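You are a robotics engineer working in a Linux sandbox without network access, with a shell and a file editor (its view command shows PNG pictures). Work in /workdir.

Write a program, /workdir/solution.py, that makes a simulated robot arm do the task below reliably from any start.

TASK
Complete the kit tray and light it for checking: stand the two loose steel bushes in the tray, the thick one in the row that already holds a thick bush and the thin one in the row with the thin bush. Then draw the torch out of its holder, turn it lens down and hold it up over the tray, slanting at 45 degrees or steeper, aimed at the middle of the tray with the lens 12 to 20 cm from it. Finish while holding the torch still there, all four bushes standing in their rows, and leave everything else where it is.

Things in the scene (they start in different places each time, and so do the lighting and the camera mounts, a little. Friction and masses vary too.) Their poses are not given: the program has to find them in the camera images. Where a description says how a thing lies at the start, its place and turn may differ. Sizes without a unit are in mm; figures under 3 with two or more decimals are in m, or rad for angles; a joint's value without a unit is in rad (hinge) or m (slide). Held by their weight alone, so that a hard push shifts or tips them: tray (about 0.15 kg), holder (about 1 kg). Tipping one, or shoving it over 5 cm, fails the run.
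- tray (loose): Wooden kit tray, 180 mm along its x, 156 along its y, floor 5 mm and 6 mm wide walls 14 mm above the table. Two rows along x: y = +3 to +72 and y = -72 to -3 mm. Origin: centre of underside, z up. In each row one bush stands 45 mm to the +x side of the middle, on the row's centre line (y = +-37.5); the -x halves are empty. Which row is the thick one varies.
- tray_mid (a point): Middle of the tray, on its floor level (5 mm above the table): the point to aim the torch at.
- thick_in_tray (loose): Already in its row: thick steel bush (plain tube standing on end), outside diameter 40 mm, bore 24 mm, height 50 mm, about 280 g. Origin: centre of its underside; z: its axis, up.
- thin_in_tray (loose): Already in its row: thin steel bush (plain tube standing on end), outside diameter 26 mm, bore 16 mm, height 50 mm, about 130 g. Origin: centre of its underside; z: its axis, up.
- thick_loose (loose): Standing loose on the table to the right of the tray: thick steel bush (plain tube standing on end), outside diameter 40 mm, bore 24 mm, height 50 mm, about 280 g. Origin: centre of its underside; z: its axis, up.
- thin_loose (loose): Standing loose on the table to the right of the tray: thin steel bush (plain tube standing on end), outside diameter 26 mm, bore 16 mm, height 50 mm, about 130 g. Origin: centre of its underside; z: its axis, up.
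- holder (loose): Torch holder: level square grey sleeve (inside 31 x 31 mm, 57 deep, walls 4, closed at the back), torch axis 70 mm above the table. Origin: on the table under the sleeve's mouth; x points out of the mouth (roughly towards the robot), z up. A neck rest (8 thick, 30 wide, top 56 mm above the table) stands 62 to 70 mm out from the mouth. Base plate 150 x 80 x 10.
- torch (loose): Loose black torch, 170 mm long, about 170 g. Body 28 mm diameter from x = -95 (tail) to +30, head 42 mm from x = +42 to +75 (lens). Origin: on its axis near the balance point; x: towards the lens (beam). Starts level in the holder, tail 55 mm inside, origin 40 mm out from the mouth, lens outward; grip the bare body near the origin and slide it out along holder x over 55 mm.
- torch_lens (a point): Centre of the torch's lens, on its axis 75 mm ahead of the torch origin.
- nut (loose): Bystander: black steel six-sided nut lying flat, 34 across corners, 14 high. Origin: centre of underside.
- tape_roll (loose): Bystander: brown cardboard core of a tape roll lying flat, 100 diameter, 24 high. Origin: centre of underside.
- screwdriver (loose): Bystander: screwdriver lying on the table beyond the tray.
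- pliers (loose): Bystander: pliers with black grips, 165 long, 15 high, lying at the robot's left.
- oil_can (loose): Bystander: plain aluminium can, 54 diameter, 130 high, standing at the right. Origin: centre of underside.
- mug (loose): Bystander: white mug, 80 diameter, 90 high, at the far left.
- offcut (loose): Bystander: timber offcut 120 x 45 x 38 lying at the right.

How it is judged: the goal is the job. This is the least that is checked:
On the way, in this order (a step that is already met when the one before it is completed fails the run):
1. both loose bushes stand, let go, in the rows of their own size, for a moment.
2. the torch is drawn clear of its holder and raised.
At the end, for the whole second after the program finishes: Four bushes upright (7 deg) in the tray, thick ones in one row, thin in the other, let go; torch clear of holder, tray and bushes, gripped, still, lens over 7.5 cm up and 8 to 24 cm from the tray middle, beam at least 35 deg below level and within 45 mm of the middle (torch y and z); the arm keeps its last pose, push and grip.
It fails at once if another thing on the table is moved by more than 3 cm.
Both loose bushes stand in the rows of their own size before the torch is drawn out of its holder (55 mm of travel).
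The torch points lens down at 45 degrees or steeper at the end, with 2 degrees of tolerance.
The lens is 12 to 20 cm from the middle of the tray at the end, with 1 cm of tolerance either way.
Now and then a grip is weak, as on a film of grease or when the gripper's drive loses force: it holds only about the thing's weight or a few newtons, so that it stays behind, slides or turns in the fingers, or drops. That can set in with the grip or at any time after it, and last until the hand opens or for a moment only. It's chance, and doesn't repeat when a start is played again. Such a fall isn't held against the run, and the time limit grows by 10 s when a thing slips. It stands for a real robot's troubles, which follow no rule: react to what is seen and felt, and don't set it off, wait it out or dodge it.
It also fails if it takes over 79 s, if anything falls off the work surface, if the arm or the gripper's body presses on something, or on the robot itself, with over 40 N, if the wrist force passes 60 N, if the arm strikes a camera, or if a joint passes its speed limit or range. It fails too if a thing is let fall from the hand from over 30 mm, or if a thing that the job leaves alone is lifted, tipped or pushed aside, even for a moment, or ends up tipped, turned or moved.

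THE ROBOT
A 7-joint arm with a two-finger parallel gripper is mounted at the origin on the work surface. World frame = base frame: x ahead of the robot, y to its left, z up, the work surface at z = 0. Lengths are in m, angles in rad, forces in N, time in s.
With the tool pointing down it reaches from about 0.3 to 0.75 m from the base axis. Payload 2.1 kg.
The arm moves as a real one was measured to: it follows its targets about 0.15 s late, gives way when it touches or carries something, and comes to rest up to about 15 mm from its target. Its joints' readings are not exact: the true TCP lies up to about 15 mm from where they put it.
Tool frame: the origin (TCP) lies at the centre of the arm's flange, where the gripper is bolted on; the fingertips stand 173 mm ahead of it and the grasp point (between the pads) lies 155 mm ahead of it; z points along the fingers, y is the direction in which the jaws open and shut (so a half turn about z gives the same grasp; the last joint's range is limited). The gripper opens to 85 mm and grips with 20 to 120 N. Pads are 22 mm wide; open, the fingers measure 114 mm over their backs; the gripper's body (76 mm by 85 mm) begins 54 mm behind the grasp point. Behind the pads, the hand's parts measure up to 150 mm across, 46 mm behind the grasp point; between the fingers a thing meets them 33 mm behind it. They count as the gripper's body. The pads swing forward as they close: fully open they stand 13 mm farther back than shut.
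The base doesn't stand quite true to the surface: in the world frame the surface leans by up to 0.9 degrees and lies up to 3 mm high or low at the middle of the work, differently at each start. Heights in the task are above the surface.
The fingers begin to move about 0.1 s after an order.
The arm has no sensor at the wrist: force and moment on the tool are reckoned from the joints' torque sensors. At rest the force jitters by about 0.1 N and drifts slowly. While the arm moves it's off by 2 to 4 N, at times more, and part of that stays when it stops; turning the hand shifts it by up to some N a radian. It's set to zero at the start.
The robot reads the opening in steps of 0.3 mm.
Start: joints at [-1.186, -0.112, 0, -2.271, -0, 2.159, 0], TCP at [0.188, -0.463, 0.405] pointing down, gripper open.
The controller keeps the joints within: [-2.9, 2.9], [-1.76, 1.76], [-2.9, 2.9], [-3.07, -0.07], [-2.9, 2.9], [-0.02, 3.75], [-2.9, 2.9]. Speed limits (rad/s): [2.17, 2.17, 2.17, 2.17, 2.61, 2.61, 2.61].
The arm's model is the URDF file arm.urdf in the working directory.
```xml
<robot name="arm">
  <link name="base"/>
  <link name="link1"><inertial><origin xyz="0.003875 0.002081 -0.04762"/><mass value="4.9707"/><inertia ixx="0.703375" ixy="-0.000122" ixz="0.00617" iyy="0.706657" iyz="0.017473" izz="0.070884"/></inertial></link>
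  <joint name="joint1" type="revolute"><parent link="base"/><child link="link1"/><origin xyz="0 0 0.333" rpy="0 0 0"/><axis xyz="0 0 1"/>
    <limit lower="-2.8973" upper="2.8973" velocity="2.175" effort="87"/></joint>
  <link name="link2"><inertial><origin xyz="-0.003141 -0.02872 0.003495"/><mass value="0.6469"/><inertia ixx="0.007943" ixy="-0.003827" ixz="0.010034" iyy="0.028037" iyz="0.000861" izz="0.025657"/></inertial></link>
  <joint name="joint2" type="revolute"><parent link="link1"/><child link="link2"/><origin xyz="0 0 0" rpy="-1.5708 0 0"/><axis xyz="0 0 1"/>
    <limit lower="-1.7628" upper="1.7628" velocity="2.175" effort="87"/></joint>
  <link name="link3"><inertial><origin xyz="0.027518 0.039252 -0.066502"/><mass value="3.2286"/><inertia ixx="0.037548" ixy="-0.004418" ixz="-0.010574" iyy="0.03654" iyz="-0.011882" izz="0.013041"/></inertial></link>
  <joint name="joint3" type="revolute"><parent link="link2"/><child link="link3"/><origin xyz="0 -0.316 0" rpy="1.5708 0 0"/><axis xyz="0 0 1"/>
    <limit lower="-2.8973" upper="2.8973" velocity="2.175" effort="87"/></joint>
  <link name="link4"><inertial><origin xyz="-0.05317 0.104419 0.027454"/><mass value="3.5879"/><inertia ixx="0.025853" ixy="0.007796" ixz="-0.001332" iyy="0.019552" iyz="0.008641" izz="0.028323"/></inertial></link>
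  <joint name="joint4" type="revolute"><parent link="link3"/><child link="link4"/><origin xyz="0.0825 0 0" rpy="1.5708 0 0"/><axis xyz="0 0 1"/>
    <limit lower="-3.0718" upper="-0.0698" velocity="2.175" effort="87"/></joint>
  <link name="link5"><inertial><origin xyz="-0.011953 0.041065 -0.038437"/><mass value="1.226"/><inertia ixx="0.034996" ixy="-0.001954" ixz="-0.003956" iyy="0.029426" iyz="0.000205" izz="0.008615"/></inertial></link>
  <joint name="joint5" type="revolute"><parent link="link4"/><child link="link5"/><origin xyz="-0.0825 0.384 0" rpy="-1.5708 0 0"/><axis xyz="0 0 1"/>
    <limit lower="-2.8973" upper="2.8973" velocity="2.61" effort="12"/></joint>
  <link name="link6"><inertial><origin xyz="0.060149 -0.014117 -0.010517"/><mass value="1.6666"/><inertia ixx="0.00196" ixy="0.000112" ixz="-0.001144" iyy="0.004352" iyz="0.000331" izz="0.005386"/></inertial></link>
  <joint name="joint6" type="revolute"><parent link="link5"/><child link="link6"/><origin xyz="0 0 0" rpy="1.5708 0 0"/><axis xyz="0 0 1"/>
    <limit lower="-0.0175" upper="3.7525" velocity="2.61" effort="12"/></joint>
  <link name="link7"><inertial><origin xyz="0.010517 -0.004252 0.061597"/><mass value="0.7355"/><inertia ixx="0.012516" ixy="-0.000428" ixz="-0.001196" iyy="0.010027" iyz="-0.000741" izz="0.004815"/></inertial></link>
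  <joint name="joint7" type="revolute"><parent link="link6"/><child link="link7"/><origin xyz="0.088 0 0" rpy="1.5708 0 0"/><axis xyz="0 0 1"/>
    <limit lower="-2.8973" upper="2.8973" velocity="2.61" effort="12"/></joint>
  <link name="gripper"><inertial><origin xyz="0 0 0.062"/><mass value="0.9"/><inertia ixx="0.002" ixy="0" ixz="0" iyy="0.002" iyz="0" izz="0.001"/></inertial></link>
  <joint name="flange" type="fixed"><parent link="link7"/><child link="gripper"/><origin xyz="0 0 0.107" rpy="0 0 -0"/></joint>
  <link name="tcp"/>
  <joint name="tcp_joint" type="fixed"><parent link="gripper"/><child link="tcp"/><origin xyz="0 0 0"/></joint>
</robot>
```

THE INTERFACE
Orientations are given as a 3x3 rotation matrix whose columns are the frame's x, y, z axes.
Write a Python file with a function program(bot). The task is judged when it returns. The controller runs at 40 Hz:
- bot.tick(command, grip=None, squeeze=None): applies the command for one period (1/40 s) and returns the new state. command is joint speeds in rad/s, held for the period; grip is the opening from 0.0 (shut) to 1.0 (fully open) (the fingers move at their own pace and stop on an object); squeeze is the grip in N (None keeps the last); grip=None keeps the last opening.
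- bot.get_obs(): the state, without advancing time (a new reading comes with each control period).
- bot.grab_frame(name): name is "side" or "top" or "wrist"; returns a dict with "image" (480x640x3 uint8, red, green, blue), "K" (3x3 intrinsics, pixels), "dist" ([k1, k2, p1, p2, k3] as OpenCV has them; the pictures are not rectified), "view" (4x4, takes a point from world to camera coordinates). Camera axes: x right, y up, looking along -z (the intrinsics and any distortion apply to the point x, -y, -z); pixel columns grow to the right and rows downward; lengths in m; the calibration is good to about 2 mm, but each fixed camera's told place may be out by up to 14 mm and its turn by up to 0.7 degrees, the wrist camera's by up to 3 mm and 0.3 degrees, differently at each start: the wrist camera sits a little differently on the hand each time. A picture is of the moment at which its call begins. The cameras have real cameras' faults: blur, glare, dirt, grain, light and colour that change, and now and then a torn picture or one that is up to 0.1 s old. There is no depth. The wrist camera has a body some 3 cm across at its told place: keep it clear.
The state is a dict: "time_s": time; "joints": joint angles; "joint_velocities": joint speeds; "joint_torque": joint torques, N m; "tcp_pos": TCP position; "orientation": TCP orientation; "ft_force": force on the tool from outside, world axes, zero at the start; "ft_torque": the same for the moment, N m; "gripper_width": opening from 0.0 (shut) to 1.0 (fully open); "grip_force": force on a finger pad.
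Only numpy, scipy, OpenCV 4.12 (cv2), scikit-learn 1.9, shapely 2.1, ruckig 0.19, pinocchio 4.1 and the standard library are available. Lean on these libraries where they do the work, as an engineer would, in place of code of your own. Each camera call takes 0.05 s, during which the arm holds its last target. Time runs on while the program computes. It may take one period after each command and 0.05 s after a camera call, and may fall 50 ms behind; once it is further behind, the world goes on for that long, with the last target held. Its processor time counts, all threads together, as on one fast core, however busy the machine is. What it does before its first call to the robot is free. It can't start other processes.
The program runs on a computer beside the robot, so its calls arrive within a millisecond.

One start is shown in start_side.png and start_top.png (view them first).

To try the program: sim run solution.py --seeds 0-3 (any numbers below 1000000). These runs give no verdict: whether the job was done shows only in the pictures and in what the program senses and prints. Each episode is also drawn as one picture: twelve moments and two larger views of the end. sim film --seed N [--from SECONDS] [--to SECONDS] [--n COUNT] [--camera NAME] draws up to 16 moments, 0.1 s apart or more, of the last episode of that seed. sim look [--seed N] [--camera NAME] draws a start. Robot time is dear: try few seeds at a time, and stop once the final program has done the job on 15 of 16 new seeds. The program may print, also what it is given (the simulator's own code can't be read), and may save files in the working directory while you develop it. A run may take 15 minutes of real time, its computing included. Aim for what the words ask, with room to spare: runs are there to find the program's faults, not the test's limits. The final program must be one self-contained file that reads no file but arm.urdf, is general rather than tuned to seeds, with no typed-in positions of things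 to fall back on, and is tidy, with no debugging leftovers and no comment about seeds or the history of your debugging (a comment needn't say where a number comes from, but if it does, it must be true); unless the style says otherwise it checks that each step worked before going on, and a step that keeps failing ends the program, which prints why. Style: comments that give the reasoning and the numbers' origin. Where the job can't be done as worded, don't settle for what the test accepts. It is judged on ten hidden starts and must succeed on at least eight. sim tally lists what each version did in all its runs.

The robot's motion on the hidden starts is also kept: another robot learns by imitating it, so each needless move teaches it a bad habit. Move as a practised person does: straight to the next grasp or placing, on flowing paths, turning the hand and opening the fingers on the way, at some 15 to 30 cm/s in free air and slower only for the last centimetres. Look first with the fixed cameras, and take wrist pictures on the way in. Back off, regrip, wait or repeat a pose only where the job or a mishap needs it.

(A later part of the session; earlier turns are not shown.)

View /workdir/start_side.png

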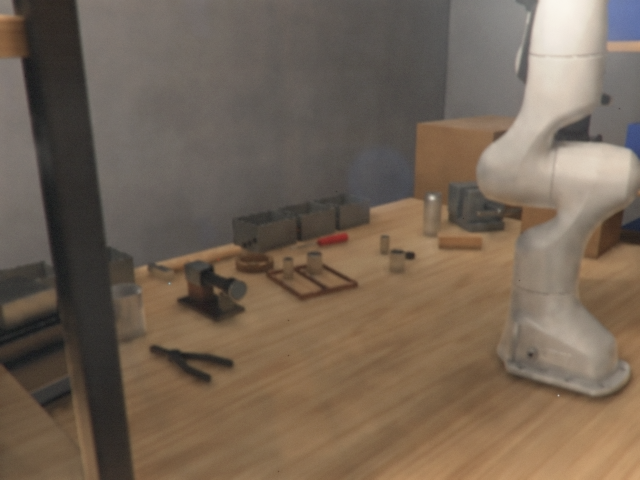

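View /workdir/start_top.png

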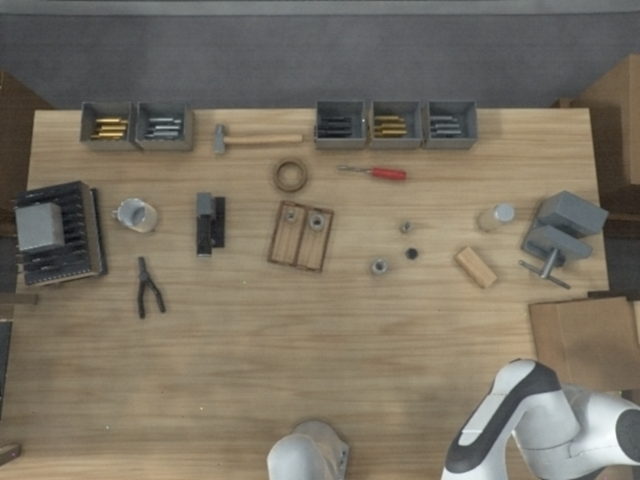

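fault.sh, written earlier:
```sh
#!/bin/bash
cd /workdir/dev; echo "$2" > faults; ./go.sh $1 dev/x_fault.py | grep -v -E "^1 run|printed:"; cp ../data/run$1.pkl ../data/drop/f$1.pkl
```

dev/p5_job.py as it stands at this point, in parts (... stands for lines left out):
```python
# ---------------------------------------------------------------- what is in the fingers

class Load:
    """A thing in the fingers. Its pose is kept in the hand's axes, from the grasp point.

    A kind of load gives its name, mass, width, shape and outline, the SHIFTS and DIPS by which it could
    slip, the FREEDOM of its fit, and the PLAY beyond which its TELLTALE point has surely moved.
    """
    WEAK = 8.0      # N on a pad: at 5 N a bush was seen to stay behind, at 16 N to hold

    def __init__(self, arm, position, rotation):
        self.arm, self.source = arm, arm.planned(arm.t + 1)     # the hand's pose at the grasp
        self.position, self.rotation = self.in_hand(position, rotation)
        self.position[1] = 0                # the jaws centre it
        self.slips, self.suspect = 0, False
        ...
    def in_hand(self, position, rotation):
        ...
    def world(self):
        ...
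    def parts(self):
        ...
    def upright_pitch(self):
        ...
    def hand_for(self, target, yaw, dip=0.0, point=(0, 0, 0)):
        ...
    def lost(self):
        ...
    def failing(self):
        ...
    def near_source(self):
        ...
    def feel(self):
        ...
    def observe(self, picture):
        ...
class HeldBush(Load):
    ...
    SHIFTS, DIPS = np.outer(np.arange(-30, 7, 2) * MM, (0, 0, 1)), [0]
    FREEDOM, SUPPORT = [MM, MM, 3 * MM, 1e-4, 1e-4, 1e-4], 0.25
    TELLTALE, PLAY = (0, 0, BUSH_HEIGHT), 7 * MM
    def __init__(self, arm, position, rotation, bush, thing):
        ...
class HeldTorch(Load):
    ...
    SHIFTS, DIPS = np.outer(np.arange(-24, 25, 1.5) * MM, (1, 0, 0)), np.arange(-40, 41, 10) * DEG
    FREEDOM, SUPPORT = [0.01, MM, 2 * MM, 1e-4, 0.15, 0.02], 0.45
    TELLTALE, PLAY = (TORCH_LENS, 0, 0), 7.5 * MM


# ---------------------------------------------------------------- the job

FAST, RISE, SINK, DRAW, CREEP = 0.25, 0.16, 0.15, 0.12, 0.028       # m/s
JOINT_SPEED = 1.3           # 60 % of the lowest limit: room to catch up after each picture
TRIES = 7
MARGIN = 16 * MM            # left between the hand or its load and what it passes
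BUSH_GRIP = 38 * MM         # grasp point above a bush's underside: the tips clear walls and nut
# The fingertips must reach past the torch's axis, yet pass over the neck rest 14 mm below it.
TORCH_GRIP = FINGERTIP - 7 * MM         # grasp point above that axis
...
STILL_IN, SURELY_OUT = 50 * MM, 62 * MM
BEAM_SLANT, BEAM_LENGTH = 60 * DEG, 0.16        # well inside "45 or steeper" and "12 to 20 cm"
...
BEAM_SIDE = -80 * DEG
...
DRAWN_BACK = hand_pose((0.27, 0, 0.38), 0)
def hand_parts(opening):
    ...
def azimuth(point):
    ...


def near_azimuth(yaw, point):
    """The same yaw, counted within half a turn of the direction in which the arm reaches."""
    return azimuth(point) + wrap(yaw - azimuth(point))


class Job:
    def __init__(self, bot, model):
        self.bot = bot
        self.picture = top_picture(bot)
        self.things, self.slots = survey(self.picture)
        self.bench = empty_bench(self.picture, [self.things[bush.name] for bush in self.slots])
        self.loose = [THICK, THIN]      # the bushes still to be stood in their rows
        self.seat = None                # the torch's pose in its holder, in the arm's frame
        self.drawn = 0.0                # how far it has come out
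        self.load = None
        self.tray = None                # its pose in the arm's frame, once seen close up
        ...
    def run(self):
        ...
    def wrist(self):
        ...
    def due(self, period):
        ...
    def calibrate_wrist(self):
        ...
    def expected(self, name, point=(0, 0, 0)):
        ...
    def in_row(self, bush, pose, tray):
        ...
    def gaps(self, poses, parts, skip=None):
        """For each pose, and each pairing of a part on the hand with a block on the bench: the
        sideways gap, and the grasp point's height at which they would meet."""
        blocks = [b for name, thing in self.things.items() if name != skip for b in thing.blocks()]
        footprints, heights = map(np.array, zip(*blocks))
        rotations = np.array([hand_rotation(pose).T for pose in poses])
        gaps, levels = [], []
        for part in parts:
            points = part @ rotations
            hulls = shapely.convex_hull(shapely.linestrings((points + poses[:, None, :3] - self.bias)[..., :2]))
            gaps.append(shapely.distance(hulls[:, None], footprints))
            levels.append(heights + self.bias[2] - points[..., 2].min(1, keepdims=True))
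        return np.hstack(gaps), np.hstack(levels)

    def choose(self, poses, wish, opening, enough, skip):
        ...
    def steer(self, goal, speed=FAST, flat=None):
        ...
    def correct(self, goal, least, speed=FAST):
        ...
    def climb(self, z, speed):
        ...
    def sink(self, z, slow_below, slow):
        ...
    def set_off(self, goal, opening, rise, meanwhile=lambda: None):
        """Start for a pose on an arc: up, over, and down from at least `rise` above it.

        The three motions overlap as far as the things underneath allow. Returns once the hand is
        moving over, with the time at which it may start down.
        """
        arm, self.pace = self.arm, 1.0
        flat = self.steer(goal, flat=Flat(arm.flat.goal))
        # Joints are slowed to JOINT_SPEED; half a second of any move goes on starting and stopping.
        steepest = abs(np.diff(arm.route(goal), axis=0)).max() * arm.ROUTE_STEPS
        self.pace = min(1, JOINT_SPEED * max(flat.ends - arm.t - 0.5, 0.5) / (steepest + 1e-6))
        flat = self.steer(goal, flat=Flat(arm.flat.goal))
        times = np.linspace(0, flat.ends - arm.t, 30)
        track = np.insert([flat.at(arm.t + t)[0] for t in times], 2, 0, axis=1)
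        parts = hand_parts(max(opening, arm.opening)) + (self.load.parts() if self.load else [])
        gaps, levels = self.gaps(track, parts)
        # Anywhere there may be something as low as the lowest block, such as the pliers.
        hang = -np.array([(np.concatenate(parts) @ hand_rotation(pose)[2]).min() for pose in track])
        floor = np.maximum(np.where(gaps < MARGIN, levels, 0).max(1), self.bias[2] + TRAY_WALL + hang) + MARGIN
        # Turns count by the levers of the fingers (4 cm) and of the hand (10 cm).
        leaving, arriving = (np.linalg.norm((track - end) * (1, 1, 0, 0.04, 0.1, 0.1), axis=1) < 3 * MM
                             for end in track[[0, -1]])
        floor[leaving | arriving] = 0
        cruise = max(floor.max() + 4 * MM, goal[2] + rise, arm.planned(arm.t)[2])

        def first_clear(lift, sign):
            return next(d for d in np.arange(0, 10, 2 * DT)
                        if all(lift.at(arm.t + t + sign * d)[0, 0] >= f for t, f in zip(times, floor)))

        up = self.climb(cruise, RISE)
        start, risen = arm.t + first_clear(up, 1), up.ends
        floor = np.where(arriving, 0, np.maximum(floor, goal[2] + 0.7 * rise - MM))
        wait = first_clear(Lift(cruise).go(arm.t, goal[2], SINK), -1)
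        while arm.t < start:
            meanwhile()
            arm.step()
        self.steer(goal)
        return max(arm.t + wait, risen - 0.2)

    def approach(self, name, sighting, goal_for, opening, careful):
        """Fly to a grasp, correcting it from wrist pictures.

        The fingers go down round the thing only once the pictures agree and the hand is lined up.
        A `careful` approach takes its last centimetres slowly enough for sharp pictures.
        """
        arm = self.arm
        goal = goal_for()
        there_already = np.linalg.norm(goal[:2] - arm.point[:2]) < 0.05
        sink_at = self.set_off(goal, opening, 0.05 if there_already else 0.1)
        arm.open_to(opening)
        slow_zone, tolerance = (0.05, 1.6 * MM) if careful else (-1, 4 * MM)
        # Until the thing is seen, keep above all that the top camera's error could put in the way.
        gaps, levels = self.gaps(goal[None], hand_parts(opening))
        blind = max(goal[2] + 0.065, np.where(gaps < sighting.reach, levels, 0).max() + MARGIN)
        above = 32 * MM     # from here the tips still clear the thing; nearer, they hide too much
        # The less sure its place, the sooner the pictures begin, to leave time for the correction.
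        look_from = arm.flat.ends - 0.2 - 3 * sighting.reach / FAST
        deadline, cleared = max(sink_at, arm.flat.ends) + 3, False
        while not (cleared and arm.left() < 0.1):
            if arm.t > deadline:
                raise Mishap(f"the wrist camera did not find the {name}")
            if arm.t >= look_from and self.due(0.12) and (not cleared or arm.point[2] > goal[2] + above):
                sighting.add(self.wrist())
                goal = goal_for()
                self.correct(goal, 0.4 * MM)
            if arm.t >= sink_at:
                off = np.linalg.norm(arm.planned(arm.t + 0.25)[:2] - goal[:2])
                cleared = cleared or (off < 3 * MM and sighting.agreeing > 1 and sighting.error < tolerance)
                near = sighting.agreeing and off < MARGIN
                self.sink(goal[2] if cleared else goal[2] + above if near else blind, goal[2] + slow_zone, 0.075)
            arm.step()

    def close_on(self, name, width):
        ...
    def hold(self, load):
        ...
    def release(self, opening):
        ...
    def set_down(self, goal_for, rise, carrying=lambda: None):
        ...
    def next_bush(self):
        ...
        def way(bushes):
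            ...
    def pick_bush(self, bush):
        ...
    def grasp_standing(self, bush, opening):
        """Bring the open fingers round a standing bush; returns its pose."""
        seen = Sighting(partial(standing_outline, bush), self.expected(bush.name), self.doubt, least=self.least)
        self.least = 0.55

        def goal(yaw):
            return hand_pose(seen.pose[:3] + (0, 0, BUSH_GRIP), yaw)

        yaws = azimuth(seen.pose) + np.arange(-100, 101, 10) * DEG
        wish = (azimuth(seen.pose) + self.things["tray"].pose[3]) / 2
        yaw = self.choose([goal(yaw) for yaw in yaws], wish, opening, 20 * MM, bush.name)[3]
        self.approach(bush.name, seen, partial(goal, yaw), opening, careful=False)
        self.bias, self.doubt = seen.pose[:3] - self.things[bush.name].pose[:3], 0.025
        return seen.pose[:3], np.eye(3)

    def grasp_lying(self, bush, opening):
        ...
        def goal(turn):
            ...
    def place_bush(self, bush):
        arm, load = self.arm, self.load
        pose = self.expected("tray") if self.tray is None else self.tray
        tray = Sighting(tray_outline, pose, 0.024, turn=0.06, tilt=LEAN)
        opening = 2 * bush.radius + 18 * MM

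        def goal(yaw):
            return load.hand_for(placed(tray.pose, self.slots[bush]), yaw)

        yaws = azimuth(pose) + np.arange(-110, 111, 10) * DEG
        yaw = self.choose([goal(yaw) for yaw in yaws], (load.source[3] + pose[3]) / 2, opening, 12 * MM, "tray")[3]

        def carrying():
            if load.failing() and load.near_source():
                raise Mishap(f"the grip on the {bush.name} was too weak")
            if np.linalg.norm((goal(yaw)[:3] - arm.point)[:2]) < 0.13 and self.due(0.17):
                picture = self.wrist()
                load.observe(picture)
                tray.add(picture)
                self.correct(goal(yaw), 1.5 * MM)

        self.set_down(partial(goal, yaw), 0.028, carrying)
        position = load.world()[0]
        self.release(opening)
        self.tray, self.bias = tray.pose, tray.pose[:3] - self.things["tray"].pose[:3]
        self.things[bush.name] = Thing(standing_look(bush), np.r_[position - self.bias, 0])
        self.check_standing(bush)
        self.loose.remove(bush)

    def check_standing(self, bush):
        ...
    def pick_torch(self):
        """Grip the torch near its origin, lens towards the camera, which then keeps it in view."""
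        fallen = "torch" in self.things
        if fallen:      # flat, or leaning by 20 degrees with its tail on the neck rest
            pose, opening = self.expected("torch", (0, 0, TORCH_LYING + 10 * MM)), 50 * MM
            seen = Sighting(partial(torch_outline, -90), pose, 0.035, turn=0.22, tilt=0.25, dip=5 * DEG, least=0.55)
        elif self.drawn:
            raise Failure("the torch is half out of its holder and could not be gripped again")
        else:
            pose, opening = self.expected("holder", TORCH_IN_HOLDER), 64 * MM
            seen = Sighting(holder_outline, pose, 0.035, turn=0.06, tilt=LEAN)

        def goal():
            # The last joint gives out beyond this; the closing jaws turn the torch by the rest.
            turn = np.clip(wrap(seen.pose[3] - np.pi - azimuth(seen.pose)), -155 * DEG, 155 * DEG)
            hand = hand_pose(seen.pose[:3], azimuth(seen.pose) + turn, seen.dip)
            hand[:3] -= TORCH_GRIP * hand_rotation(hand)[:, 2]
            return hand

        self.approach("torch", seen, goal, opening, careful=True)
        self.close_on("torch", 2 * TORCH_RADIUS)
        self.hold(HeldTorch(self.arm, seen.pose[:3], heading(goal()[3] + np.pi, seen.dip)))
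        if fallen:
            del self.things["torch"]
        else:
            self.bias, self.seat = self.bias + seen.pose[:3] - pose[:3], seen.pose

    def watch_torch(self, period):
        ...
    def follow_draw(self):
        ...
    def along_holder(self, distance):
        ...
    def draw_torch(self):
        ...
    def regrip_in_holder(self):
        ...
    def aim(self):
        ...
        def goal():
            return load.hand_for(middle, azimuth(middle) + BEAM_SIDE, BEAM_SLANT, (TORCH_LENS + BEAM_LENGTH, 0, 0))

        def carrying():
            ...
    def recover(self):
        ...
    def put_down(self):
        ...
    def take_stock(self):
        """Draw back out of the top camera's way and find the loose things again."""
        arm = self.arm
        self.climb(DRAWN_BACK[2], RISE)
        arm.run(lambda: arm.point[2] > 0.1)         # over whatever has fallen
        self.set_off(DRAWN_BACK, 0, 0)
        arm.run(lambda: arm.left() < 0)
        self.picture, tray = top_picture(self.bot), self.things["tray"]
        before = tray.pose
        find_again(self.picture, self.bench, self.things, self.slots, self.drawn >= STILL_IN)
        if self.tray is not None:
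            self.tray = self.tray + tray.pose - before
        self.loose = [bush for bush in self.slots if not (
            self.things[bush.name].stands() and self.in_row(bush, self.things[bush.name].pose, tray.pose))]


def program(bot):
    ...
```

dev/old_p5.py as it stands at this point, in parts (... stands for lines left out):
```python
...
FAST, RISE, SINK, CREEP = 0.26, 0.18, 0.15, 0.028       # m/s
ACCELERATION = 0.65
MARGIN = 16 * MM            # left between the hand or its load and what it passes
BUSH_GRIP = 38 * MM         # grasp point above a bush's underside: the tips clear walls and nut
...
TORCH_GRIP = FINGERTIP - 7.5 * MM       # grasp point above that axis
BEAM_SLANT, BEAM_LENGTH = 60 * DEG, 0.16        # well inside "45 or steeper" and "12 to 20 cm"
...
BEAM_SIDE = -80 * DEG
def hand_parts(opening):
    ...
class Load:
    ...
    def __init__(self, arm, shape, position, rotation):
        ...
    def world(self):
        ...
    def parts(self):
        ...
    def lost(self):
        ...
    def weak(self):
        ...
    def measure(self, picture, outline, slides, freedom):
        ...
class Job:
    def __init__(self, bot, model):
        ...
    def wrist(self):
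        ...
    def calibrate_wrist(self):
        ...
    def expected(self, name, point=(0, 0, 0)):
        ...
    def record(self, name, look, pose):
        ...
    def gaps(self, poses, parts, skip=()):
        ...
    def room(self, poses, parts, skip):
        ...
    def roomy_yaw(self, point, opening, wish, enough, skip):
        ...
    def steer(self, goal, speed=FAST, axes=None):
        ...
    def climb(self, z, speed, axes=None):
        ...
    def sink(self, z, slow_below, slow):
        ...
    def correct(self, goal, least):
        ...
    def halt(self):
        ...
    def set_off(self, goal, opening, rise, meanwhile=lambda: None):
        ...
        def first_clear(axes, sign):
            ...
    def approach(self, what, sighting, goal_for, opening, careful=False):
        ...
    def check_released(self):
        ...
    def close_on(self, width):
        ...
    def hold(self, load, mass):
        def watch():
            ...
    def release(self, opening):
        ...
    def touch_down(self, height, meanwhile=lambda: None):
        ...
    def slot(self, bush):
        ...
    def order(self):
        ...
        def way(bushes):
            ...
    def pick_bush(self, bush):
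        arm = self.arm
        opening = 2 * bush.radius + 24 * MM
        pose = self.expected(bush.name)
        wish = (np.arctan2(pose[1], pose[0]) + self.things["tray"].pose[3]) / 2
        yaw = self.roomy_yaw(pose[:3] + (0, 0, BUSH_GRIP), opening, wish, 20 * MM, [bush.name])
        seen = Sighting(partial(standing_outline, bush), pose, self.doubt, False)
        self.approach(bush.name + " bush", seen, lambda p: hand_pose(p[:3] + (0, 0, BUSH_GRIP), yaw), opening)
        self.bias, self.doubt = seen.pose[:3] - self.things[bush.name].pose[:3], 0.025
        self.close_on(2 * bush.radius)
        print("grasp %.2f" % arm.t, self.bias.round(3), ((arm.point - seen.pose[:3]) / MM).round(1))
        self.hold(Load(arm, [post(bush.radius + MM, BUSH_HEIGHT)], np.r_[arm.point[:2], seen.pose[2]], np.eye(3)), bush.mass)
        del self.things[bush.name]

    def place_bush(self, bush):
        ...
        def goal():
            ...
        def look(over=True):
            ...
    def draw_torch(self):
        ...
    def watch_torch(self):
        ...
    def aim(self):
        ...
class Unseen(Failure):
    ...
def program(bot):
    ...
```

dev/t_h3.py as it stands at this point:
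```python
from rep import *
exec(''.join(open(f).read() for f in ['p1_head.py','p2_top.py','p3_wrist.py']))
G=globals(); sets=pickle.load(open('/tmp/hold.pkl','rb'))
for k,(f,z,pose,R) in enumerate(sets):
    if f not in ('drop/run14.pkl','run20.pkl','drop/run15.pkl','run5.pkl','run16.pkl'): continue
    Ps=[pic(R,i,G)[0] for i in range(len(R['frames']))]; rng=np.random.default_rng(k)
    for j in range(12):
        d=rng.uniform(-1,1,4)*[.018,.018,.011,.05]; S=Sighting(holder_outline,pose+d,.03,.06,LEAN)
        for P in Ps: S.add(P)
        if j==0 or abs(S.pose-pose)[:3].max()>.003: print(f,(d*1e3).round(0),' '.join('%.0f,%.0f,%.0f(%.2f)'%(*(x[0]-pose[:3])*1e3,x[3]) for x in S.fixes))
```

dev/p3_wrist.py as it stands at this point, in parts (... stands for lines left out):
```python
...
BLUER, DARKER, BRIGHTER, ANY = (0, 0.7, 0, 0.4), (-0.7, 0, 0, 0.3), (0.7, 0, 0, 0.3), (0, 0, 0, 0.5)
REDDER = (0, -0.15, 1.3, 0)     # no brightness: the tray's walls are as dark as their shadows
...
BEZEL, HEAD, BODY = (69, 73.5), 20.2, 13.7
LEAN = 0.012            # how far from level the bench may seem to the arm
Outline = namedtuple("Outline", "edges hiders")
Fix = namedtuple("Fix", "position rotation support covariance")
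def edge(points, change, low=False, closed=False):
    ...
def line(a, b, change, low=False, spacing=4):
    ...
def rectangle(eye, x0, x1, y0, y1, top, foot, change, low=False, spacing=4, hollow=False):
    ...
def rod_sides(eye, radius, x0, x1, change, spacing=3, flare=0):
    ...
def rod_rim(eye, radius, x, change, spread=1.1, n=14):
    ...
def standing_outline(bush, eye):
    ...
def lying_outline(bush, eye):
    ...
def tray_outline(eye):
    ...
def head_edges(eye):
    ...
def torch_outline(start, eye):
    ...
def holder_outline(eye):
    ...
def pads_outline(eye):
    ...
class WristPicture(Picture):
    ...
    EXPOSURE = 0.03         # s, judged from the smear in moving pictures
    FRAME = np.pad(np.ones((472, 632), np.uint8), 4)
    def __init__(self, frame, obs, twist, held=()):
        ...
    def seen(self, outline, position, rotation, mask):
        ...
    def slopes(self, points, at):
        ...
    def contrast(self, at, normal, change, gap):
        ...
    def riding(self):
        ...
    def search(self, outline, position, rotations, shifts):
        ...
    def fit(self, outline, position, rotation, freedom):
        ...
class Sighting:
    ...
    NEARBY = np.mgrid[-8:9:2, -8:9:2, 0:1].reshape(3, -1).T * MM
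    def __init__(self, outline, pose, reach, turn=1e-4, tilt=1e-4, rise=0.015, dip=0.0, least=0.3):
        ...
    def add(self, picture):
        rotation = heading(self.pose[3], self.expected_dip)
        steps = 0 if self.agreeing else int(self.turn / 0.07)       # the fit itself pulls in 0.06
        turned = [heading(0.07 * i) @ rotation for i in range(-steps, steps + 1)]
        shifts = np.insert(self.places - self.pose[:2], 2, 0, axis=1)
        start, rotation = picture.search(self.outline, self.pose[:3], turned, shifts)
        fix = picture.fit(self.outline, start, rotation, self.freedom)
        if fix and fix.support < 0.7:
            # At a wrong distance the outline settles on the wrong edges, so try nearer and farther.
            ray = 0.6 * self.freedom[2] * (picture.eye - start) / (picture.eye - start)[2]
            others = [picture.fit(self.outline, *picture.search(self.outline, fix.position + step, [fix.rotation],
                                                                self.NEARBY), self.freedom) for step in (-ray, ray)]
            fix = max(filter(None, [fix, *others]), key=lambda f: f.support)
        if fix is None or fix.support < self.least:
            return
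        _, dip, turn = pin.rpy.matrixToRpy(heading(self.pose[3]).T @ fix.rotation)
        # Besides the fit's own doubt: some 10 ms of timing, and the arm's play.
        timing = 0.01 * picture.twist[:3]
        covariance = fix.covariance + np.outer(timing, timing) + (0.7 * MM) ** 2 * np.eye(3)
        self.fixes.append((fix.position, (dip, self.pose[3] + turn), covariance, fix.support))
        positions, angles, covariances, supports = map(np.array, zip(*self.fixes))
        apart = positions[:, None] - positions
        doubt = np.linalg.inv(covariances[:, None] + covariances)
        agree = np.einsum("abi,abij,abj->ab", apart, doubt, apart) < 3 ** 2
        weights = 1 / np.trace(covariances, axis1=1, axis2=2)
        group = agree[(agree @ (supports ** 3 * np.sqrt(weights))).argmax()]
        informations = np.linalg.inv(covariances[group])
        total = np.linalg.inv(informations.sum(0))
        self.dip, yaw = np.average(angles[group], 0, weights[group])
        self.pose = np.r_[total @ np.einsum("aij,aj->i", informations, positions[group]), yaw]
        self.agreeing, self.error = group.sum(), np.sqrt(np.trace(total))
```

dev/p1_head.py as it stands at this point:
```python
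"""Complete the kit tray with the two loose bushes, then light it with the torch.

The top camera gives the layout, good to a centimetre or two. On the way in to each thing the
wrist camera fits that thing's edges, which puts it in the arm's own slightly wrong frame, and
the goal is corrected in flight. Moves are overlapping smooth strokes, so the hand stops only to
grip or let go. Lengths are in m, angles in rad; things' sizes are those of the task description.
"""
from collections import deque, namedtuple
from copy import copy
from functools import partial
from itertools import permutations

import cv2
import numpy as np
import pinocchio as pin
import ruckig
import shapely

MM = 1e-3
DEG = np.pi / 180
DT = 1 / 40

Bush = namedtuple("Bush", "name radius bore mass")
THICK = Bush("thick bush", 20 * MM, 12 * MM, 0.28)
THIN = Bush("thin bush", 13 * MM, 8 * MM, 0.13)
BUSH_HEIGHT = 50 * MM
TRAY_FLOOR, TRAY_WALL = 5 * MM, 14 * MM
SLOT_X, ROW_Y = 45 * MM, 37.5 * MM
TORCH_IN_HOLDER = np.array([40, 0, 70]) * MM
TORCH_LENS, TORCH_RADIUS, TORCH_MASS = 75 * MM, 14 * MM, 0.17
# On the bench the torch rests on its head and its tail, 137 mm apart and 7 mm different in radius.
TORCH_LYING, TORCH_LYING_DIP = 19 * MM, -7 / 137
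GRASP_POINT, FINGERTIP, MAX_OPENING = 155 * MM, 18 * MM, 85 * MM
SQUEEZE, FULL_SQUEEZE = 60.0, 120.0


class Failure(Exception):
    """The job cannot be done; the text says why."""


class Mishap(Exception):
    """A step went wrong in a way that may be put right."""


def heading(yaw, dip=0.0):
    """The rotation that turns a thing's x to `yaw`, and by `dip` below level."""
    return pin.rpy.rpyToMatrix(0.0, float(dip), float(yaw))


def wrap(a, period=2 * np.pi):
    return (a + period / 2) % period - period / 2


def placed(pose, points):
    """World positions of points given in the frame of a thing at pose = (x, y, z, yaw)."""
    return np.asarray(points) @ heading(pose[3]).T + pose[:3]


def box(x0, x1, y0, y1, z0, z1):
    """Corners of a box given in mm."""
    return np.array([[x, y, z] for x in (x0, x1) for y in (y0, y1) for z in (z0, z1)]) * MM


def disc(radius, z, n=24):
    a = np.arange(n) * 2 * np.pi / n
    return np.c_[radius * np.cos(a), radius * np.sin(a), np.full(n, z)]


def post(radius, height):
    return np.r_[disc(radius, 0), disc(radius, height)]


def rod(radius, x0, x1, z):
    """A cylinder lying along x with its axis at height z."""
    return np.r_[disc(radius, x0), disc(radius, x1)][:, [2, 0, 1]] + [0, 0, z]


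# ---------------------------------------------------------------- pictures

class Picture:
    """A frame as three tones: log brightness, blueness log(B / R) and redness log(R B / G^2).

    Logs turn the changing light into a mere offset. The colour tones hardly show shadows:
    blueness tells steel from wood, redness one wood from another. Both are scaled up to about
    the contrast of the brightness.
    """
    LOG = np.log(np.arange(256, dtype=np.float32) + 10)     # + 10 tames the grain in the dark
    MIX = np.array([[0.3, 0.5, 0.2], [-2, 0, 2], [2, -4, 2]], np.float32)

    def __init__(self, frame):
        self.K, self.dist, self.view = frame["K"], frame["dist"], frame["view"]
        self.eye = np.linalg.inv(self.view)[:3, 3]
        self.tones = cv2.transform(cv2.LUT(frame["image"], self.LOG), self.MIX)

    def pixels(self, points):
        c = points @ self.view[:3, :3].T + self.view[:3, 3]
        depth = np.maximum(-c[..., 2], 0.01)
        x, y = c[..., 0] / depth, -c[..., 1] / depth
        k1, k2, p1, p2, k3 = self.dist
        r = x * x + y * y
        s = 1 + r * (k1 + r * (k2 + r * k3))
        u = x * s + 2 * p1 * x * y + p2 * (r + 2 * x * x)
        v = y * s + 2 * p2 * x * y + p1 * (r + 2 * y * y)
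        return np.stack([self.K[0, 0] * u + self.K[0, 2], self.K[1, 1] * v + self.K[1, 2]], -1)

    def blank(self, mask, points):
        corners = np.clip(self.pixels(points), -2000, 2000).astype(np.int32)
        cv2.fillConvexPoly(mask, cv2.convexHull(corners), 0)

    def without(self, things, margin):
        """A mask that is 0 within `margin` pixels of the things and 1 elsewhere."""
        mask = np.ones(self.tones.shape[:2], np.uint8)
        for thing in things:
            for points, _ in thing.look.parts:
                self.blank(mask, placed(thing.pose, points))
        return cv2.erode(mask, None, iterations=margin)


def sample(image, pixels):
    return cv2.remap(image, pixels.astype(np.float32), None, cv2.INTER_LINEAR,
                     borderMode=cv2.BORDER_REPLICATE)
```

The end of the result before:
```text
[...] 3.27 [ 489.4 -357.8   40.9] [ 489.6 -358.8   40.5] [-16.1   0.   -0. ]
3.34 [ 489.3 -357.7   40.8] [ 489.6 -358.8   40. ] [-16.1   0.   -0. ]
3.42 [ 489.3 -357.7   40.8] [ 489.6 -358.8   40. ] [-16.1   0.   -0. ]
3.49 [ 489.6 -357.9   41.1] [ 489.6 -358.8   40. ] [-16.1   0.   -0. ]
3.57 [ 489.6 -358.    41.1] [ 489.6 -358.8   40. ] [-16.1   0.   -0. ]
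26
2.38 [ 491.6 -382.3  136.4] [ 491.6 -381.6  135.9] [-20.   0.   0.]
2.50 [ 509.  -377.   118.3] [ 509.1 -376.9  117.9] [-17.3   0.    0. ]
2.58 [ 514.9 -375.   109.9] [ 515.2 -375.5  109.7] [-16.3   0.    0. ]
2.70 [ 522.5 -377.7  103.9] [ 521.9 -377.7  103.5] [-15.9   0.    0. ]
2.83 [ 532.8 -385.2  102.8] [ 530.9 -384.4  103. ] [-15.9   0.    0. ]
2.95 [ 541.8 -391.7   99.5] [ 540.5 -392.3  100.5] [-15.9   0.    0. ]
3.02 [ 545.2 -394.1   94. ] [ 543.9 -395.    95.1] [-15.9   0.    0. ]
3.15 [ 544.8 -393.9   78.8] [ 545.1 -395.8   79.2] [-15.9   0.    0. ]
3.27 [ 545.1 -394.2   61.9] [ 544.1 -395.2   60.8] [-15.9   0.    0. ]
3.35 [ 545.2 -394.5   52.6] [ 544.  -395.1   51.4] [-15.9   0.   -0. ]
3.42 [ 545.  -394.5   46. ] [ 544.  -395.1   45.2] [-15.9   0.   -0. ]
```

```bash
cd /workdir/dev; python3 - <<'E'
import pickle,numpy as np
np.set_printoptions(precision=1,suppress=True,linewidth=200)
for s,a,b in ((26,8.5,10.5),):
    d=pickle.load(open(f'/workdir/data/run{s}.pkl','rb'))
    print(s)
    for t in d['ticks'][::2]:
        o=t[0]; p=o['tcp_pos']+.155*o['orientation'][:,2]
        if a<o['time_s']<b: print('%.2f'%o['time_s'],p*1e3,t[3][:3]*1e3,np.degrees(t[3][3:]))
E
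```

View /workdir/pics/film_85_26.png

```text
26
8.55 [ 396.8 -187.    43.2] [ 397.6 -187.4   42.9] [-4.3  0.  -0. ]
8.60 [ 396.8 -187.    43.2] [ 397.6 -187.4   42.9] [-4.3  0.  -0. ]
8.65 [ 397.4 -187.3   44.1] [ 397.6 -187.4   42.9] [-4.3  0.  -0. ]
8.75 [ 397.2 -187.2   43.8] [ 397.6 -187.4   43. ] [-4.3 -0.  -0. ]
8.80 [ 397.3 -187.2   43.9] [ 397.9 -187.4   43.6] [-4.3 -0.  -0. ]
8.85 [ 398.3 -187.4   44.5] [ 398.8 -187.2   45.1] [-4.2 -0.  -0. ]
8.95 [ 405.5 -187.    50.5] [ 404.7 -185.9   52.3] [-3.5 -0.  -0. ]
9.00 [ 411.5 -186.2   55.3] [ 410.  -184.8   57.2] [-2.8 -0.  -0. ]
9.05 [ 418.4 -184.8   60.6] [ 416.9 -183.3   62.5] [-2. -0. -0.]
9.15 [ 436.  -180.6   71.6] [ 434.2 -179.6   71.9] [ 0.1 -0.  -0. ]
9.20 [ 445.2 -178.2   76. ] [ 443.8 -177.5   75.1] [ 1.3 -0.  -0. ]
9.25 [ 453.9 -175.9   78.9] [ 453.3 -175.4   76.9] [ 2.5 -0.  -0. ]
9.35 [ 470.3 -171.9   80.8] [ 470.4 -171.8   77.7] [ 4.5 -0.  -0. ]
9.40 [ 476.6 -170.3   80.5] [ 476.7 -170.3   77.7] [ 5.3 -0.  -0. ]
9.45 [ 480.9 -169.    79.7] [ 481.1 -168.9   77.7] [ 5.9 -0.  -0. ]
9.55 [ 485.2 -167.4   77.6] [ 485.3 -167.3   77.7] [ 6.6 -0.  -0. ]
9.60 [ 486.  -167.2   76.9] [ 486.  -167.1   77.7] [ 6.7 -0.  -0. ]
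9.65 [ 486.1 -167.2   76.5] [ 486.2 -167.1   77.6] [ 6.7 -0.  -0. ]
9.75 [ 485.3 -167.    74.9] [ 486.2 -167.1   75.5] [ 6.7 -0.  -0. ]
9.80 [ 484.4 -166.6   72.7] [ 486.2 -167.1   72.6] [ 6.7 -0.  -0. ]
9.85 [ 483.9 -166.5   69.7] [ 486.2 -167.1   68.8] [ 6.7 -0.  -0. ]
9.95 [ 484.5 -166.7   62.2] [ 486.2 -167.1   60.2] [ 6.7 -0.  -0. ]
10.00 [ 484.7 -166.8   58.4] [ 486.2 -167.1   56.4] [ 6.7 -0.  -0. ]
10.05 [ 484.8 -166.8   55.1] [ 486.2 -167.1   53.5] [ 6.7 -0.  -0. ]
10.10 [ 484.7 -166.8   52.5] [ 486.2 -167.1   51.6] [ 6.7 -0.  -0. ]
10.15 [ 484.6 -166.7   50.3] [ 486.2 -167.1   50.1] [ 6.7 -0.  -0. ]
10.20 [ 484.9 -166.8   49. ] [ 486.2 -167.1   48.7] [ 6.7 -0.  -0. ]
10.25 [ 485.9 -167.1   49.2] [ 486.2 -167.1   46.6] [ 6.7 -0.  -0. ]
10.30 [ 486.1 -167.1   49. ] [ 486.2 -167.1   45.9] [ 6.7 -0.  -0. ]
10.35 [ 485.9 -167.1   48.6] [ 486.2 -167.1   44.8] [ 6.7 -0.  -0. ]
10.40 [ 485.6 -167.    47.9] [ 486.2 -167.1   45. ] [ 6.7 -0.  -0. ]
10.45 [ 485.4 -166.9   47.7] [ 486.2 -167.1   45. ] [ 6.7 -0.  -0. ]
```

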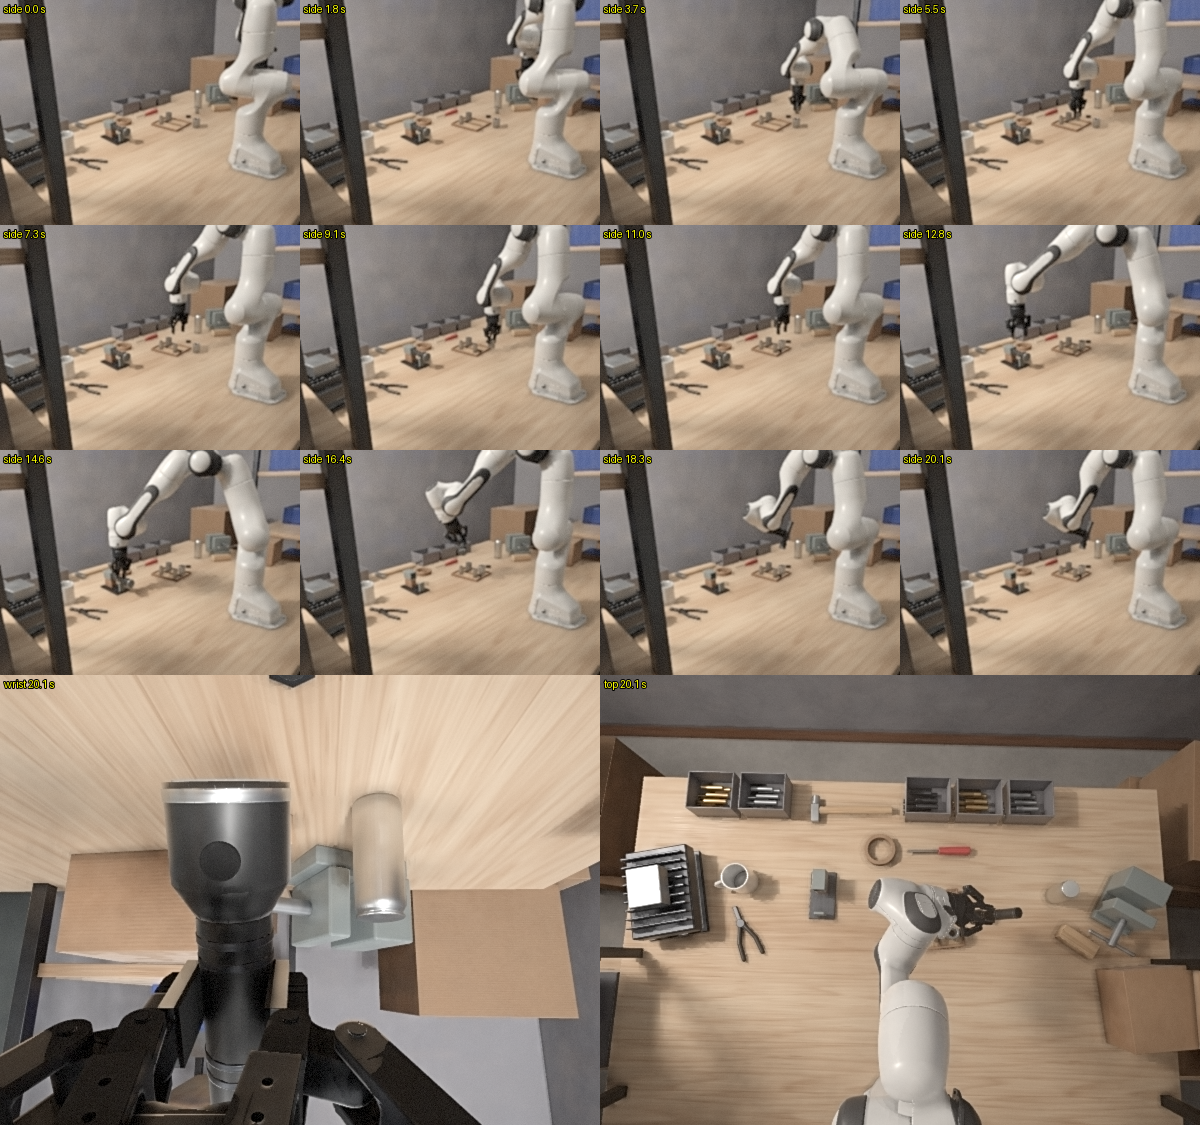

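```bash
cd /workdir/dev; python3 - <<'E'
def edit(f,*pairs):
    s=open(f).read()
    for x,y in pairs:
        assert s.count(x)==1,(x,s.count(x)); s=s.replace(x,y)
    open(f,'w').write(s)
edit('p5_job.py',
('''            if load.failing() and load.near_source():
                raise Mishap(f"the grip on the {bush.name} was too weak")
            if np.linalg.norm(''','''            if load.near_source():      # too soon for corrections, not too late to put it back
                if load.failing():
                    raise Mishap(f"the grip on the {bush.name} was too weak")
            elif np.linalg.norm('''),
('''    A kind of load gives its name, mass, width, shape and outline, the SHIFTS and DIPS by which it could
    slip, the FREEDOM of its fit, and the PLAY beyond which its TELLTALE point has surely moved.
''','''    A kind of load gives its name, mass, width, shape and outline, the SHIFTS and DIPS by which it
    could slip, the FREEDOM of its fit and the SUPPORT that needs, and the PLAY beyond which its
    TELLTALE point has surely moved.
'''),
('''class Job:
    def __init__''','''class Job:
    """The steps of the job, and what is known so far. A step that goes wrong raises a Mishap;
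    the job then puts things right and carries on from whatever is still to be done."""

    def __init__'''),
('''            hulls = shapely.convex_hull(shapely.linestrings((points + poses[:, None, :3] - self.bias)[..., :2]))
''','''            from_above = (points + poses[:, None, :3] - self.bias)[..., :2]
            hulls = shapely.convex_hull(shapely.linestrings(from_above))
'''),
('''        floor = np.maximum(np.where(gaps < MARGIN, levels, 0).max(1), self.bias[2] + TRAY_WALL + hang) + MARGIN
''','''        floor = MARGIN + np.maximum(np.where(gaps < MARGIN, levels, 0).max(1),
                                    self.bias[2] + TRAY_WALL + hang)
'''),
('''                self.sink(goal[2] if cleared else goal[2] + above if near else blind, goal[2] + slow_zone, 0.075)
''','''                z = goal[2] if cleared else goal[2] + above if near else blind
                self.sink(z, goal[2] + slow_zone, EASE)
'''),
('FAST, RISE, SINK, DRAW, CREEP = 0.25, 0.16, 0.15, 0.12, 0.028       # m/s','FAST, RISE, SINK, DRAW, EASE, CREEP = 0.25, 0.16, 0.15, 0.12, 0.075, 0.028      # m/s'),
('''        seen = Sighting(partial(standing_outline, bush), self.expected(bush.name), self.doubt, least=self.least)
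''','''        pose = self.expected(bush.name)
        seen = Sighting(partial(standing_outline, bush), pose, self.doubt, least=self.least)
'''),
('''        yaws = azimuth(seen.pose) + np.arange(-100, 101, 10) * DEG
        wish = (azimuth(seen.pose) + self''','''        yaws = azimuth(pose) + np.arange(-100, 101, 10) * DEG
        wish = (azimuth(pose) + self'''),
('''        yaw = self.choose([goal(yaw) for yaw in yaws], (load.source[3] + pose[3]) / 2, opening, 12 * MM, "tray")[3]
''','''        wish = (load.source[3] + pose[3]) / 2
        yaw = self.choose([goal(yaw) for yaw in yaws], wish, opening, 12 * MM, "tray")[3]
'''),
('''            seen = Sighting(partial(torch_outline, -90), pose, 0.035, turn=0.22, tilt=0.25, dip=5 * DEG, least=0.55)
''','''            seen = Sighting(partial(torch_outline, -90), pose, 0.035,
                            turn=0.22, tilt=0.25, dip=5 * DEG, least=0.55)
'''),
('''            return load.hand_for(middle, azimuth(middle) + BEAM_SIDE, BEAM_SLANT, (TORCH_LENS + BEAM_LENGTH, 0, 0))
''','''            lit_spot = (TORCH_LENS + BEAM_LENGTH, 0, 0)
            return load.hand_for(middle, azimuth(middle) + BEAM_SIDE, BEAM_SLANT, lit_spot)
'''),
('''        self.loose = [bush for bush in self.slots if not (
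            self.things[bush.name].stands() and self.in_row(bush, self.things[bush.name].pose, tray.pose))]
''','''        found = {bush: self.things[bush.name] for bush in self.slots}
        self.loose = [bush for bush, thing in found.items()
                      if not (thing.stands() and self.in_row(bush, thing.pose, tray.pose))]
'''),
)
edit('p3_wrist.py',
('''            others = [picture.fit(self.outline, *picture.search(self.outline, fix.position + step, [fix.rotation],
                                                                self.NEARBY), self.freedom) for step in (-ray, ray)]
''','''            starts = [picture.search(self.outline, fix.position + step, [fix.rotation], self.NEARBY)
                      for step in (-ray, ray)]
            others = [picture.fit(self.outline, *start, self.freedom) for start in starts]
'''))
edit('p1_head.py',
('''the goal is corrected in flight. Moves are overlapping smooth strokes, so the hand stops only to
grip or let go. Lengths are in m, angles in rad; things' sizes are those of the task description.
''','''the goal is corrected in flight. Moves are overlapping smooth strokes, so the hand stops only to
grip or let go. A held thing is watched by the pads' force and by the wrist camera; if it slips
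or falls it is gripped afresh.

Lengths are in m, angles in rad. Sizes are the task description's unless a comment says otherwise.
'''))
E
cat p1_head.py p2_top.py p3_wrist.py p4_arm.py p5_job.py > core.py; awk 'length>110{print FILENAME":"NR": "length}' core.py; python3 -m pyflakes core.py 2>&1 | head; python3 - <<'E'
import ast,re,collections
s=open('/workdir/dev/core.py').read(); t=ast.parse(s)
names=set()
for n in ast.walk(t):
    if isinstance(n,(ast.FunctionDef,ast.ClassDef)): names.add(n.name)
    if isinstance(n,ast.Name) and isinstance(n.ctx,ast.Store): names.add(n.id)
    if isinstance(n,ast.Attribute) and isinstance(n.ctx,ast.Store): names.add(n.attr)
    if isinstance(n,ast.alias): names.add(n.asname or n.name)
used=collections.Counter()
for n in ast.walk(t):
    if isinstance(n,ast.Name) and isinstance(n.ctx,ast.Load): used[n.id]+=1
    if isinstance(n,ast.Attribute) and isinstance(n.ctx,ast.Load): used[n.attr]+=1
print([n for n in names if not used[n]])
E
cat fault.sh
```

```text
['current_velocity', 'BRIGHTER', 'max_jerk', 'target_velocity', 'max_velocity', 'max_acceleration', '_', 'synchronization', 'current_acceleration', 'program', 'control_interface', 'target_position', 'current_position']
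#!/bin/bash
cd /workdir/dev; echo "$2" > faults; ./go.sh $1 dev/x_fault.py | grep -v -E "^1 run|printed:"; cp ../data/run$1.pkl ../data/drop/f$1.pkl
```

```bash
cd /workdir/dev; sed -i 's/^BLUER, DARKER, BRIGHTER, ANY = .*/BLUER, DARKER, ANY = (0, 0.7, 0, 0.4), (-0.7, 0, 0, 0.3), (0, 0, 0, 0.5)/' p3_wrist.py; cat x_fault.py; ./fault.sh 26 "{1:('weak',0.15),4:('weak',0.1),5:('weak',1.6)}"
```

```text

# fault injection: {grip number: (kind, delay[, ticks, extra mm])}
_F=eval(open('/workdir/dev/faults').read()); _tick=_Rec.tick; _S=dict(n=0,t0=None,k=0)
def _fake(o):
    f=_F.get(_S['n'])
    if f and f[0]=='weak' and _S['t0'] is not None and o['time_s']>_S['t0']+f[1]: o=dict(o,grip_force=min(o['grip_force'],4.0))
    return o
def _t(s,c,grip=None,squeeze=None):
    o=s.b.get_obs()
    if grip>0: _S['t0']=None
    elif _S['t0'] is None and o['grip_force']>40: _S.update(n=_S['n']+1,t0=o['time_s'],w=o['gripper_width'],k=0); print('  grip',_S['n'],'%.2f'%o['time_s'],'w %.1f'%(o['gripper_width']*85))
    f=_F.get(_S['n'])
    if f and f[0]=='drop' and _S['t0'] is not None and o['time_s']>_S['t0']+f[1] and _S['k']<(f[2] if len(f)>2 else 9):
        _S['k']+=1; grip=_S['w']+(f[3] if len(f)>3 else 6)/85
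    return _fake(_tick(s,c,grip,squeeze))
_Rec.tick=_t; _Rec.get_obs=lambda s:_fake(s.b.get_obs())
seed 26: ran (29.44 s, 0.62 s of it while the program computed)
  peaks (forces smoothed over 0.04 s; joint_speed as a share of its limit): {'wrist_N': 10.86, 'joint_speed': 0.38}
      grip 1 3.72 w 24.0
    At 4.0 s the grip on the thin bush was too weak.
      grip 2 6.94 w 24.0
      grip 3 11.72 w 37.8
      grip 4 17.14 w 25.6
    At 17.4 s the grip on the torch was too weak to draw it.
      grip 5 18.39 w 25.6
    At 20.1 s the torch would not stay put in the fingers.
      grip 6 24.02 w 25.9
      end: dist 159 miss 1 slant 60 drift 0.0 grip 59
      in-hand: ---+-++++++++++++++++ maxF 31 min grip [60, 60, 61, 118, 60, 59, 59]
seed 26 drawn, picture: /workdir/pics/film_86_26.png
```

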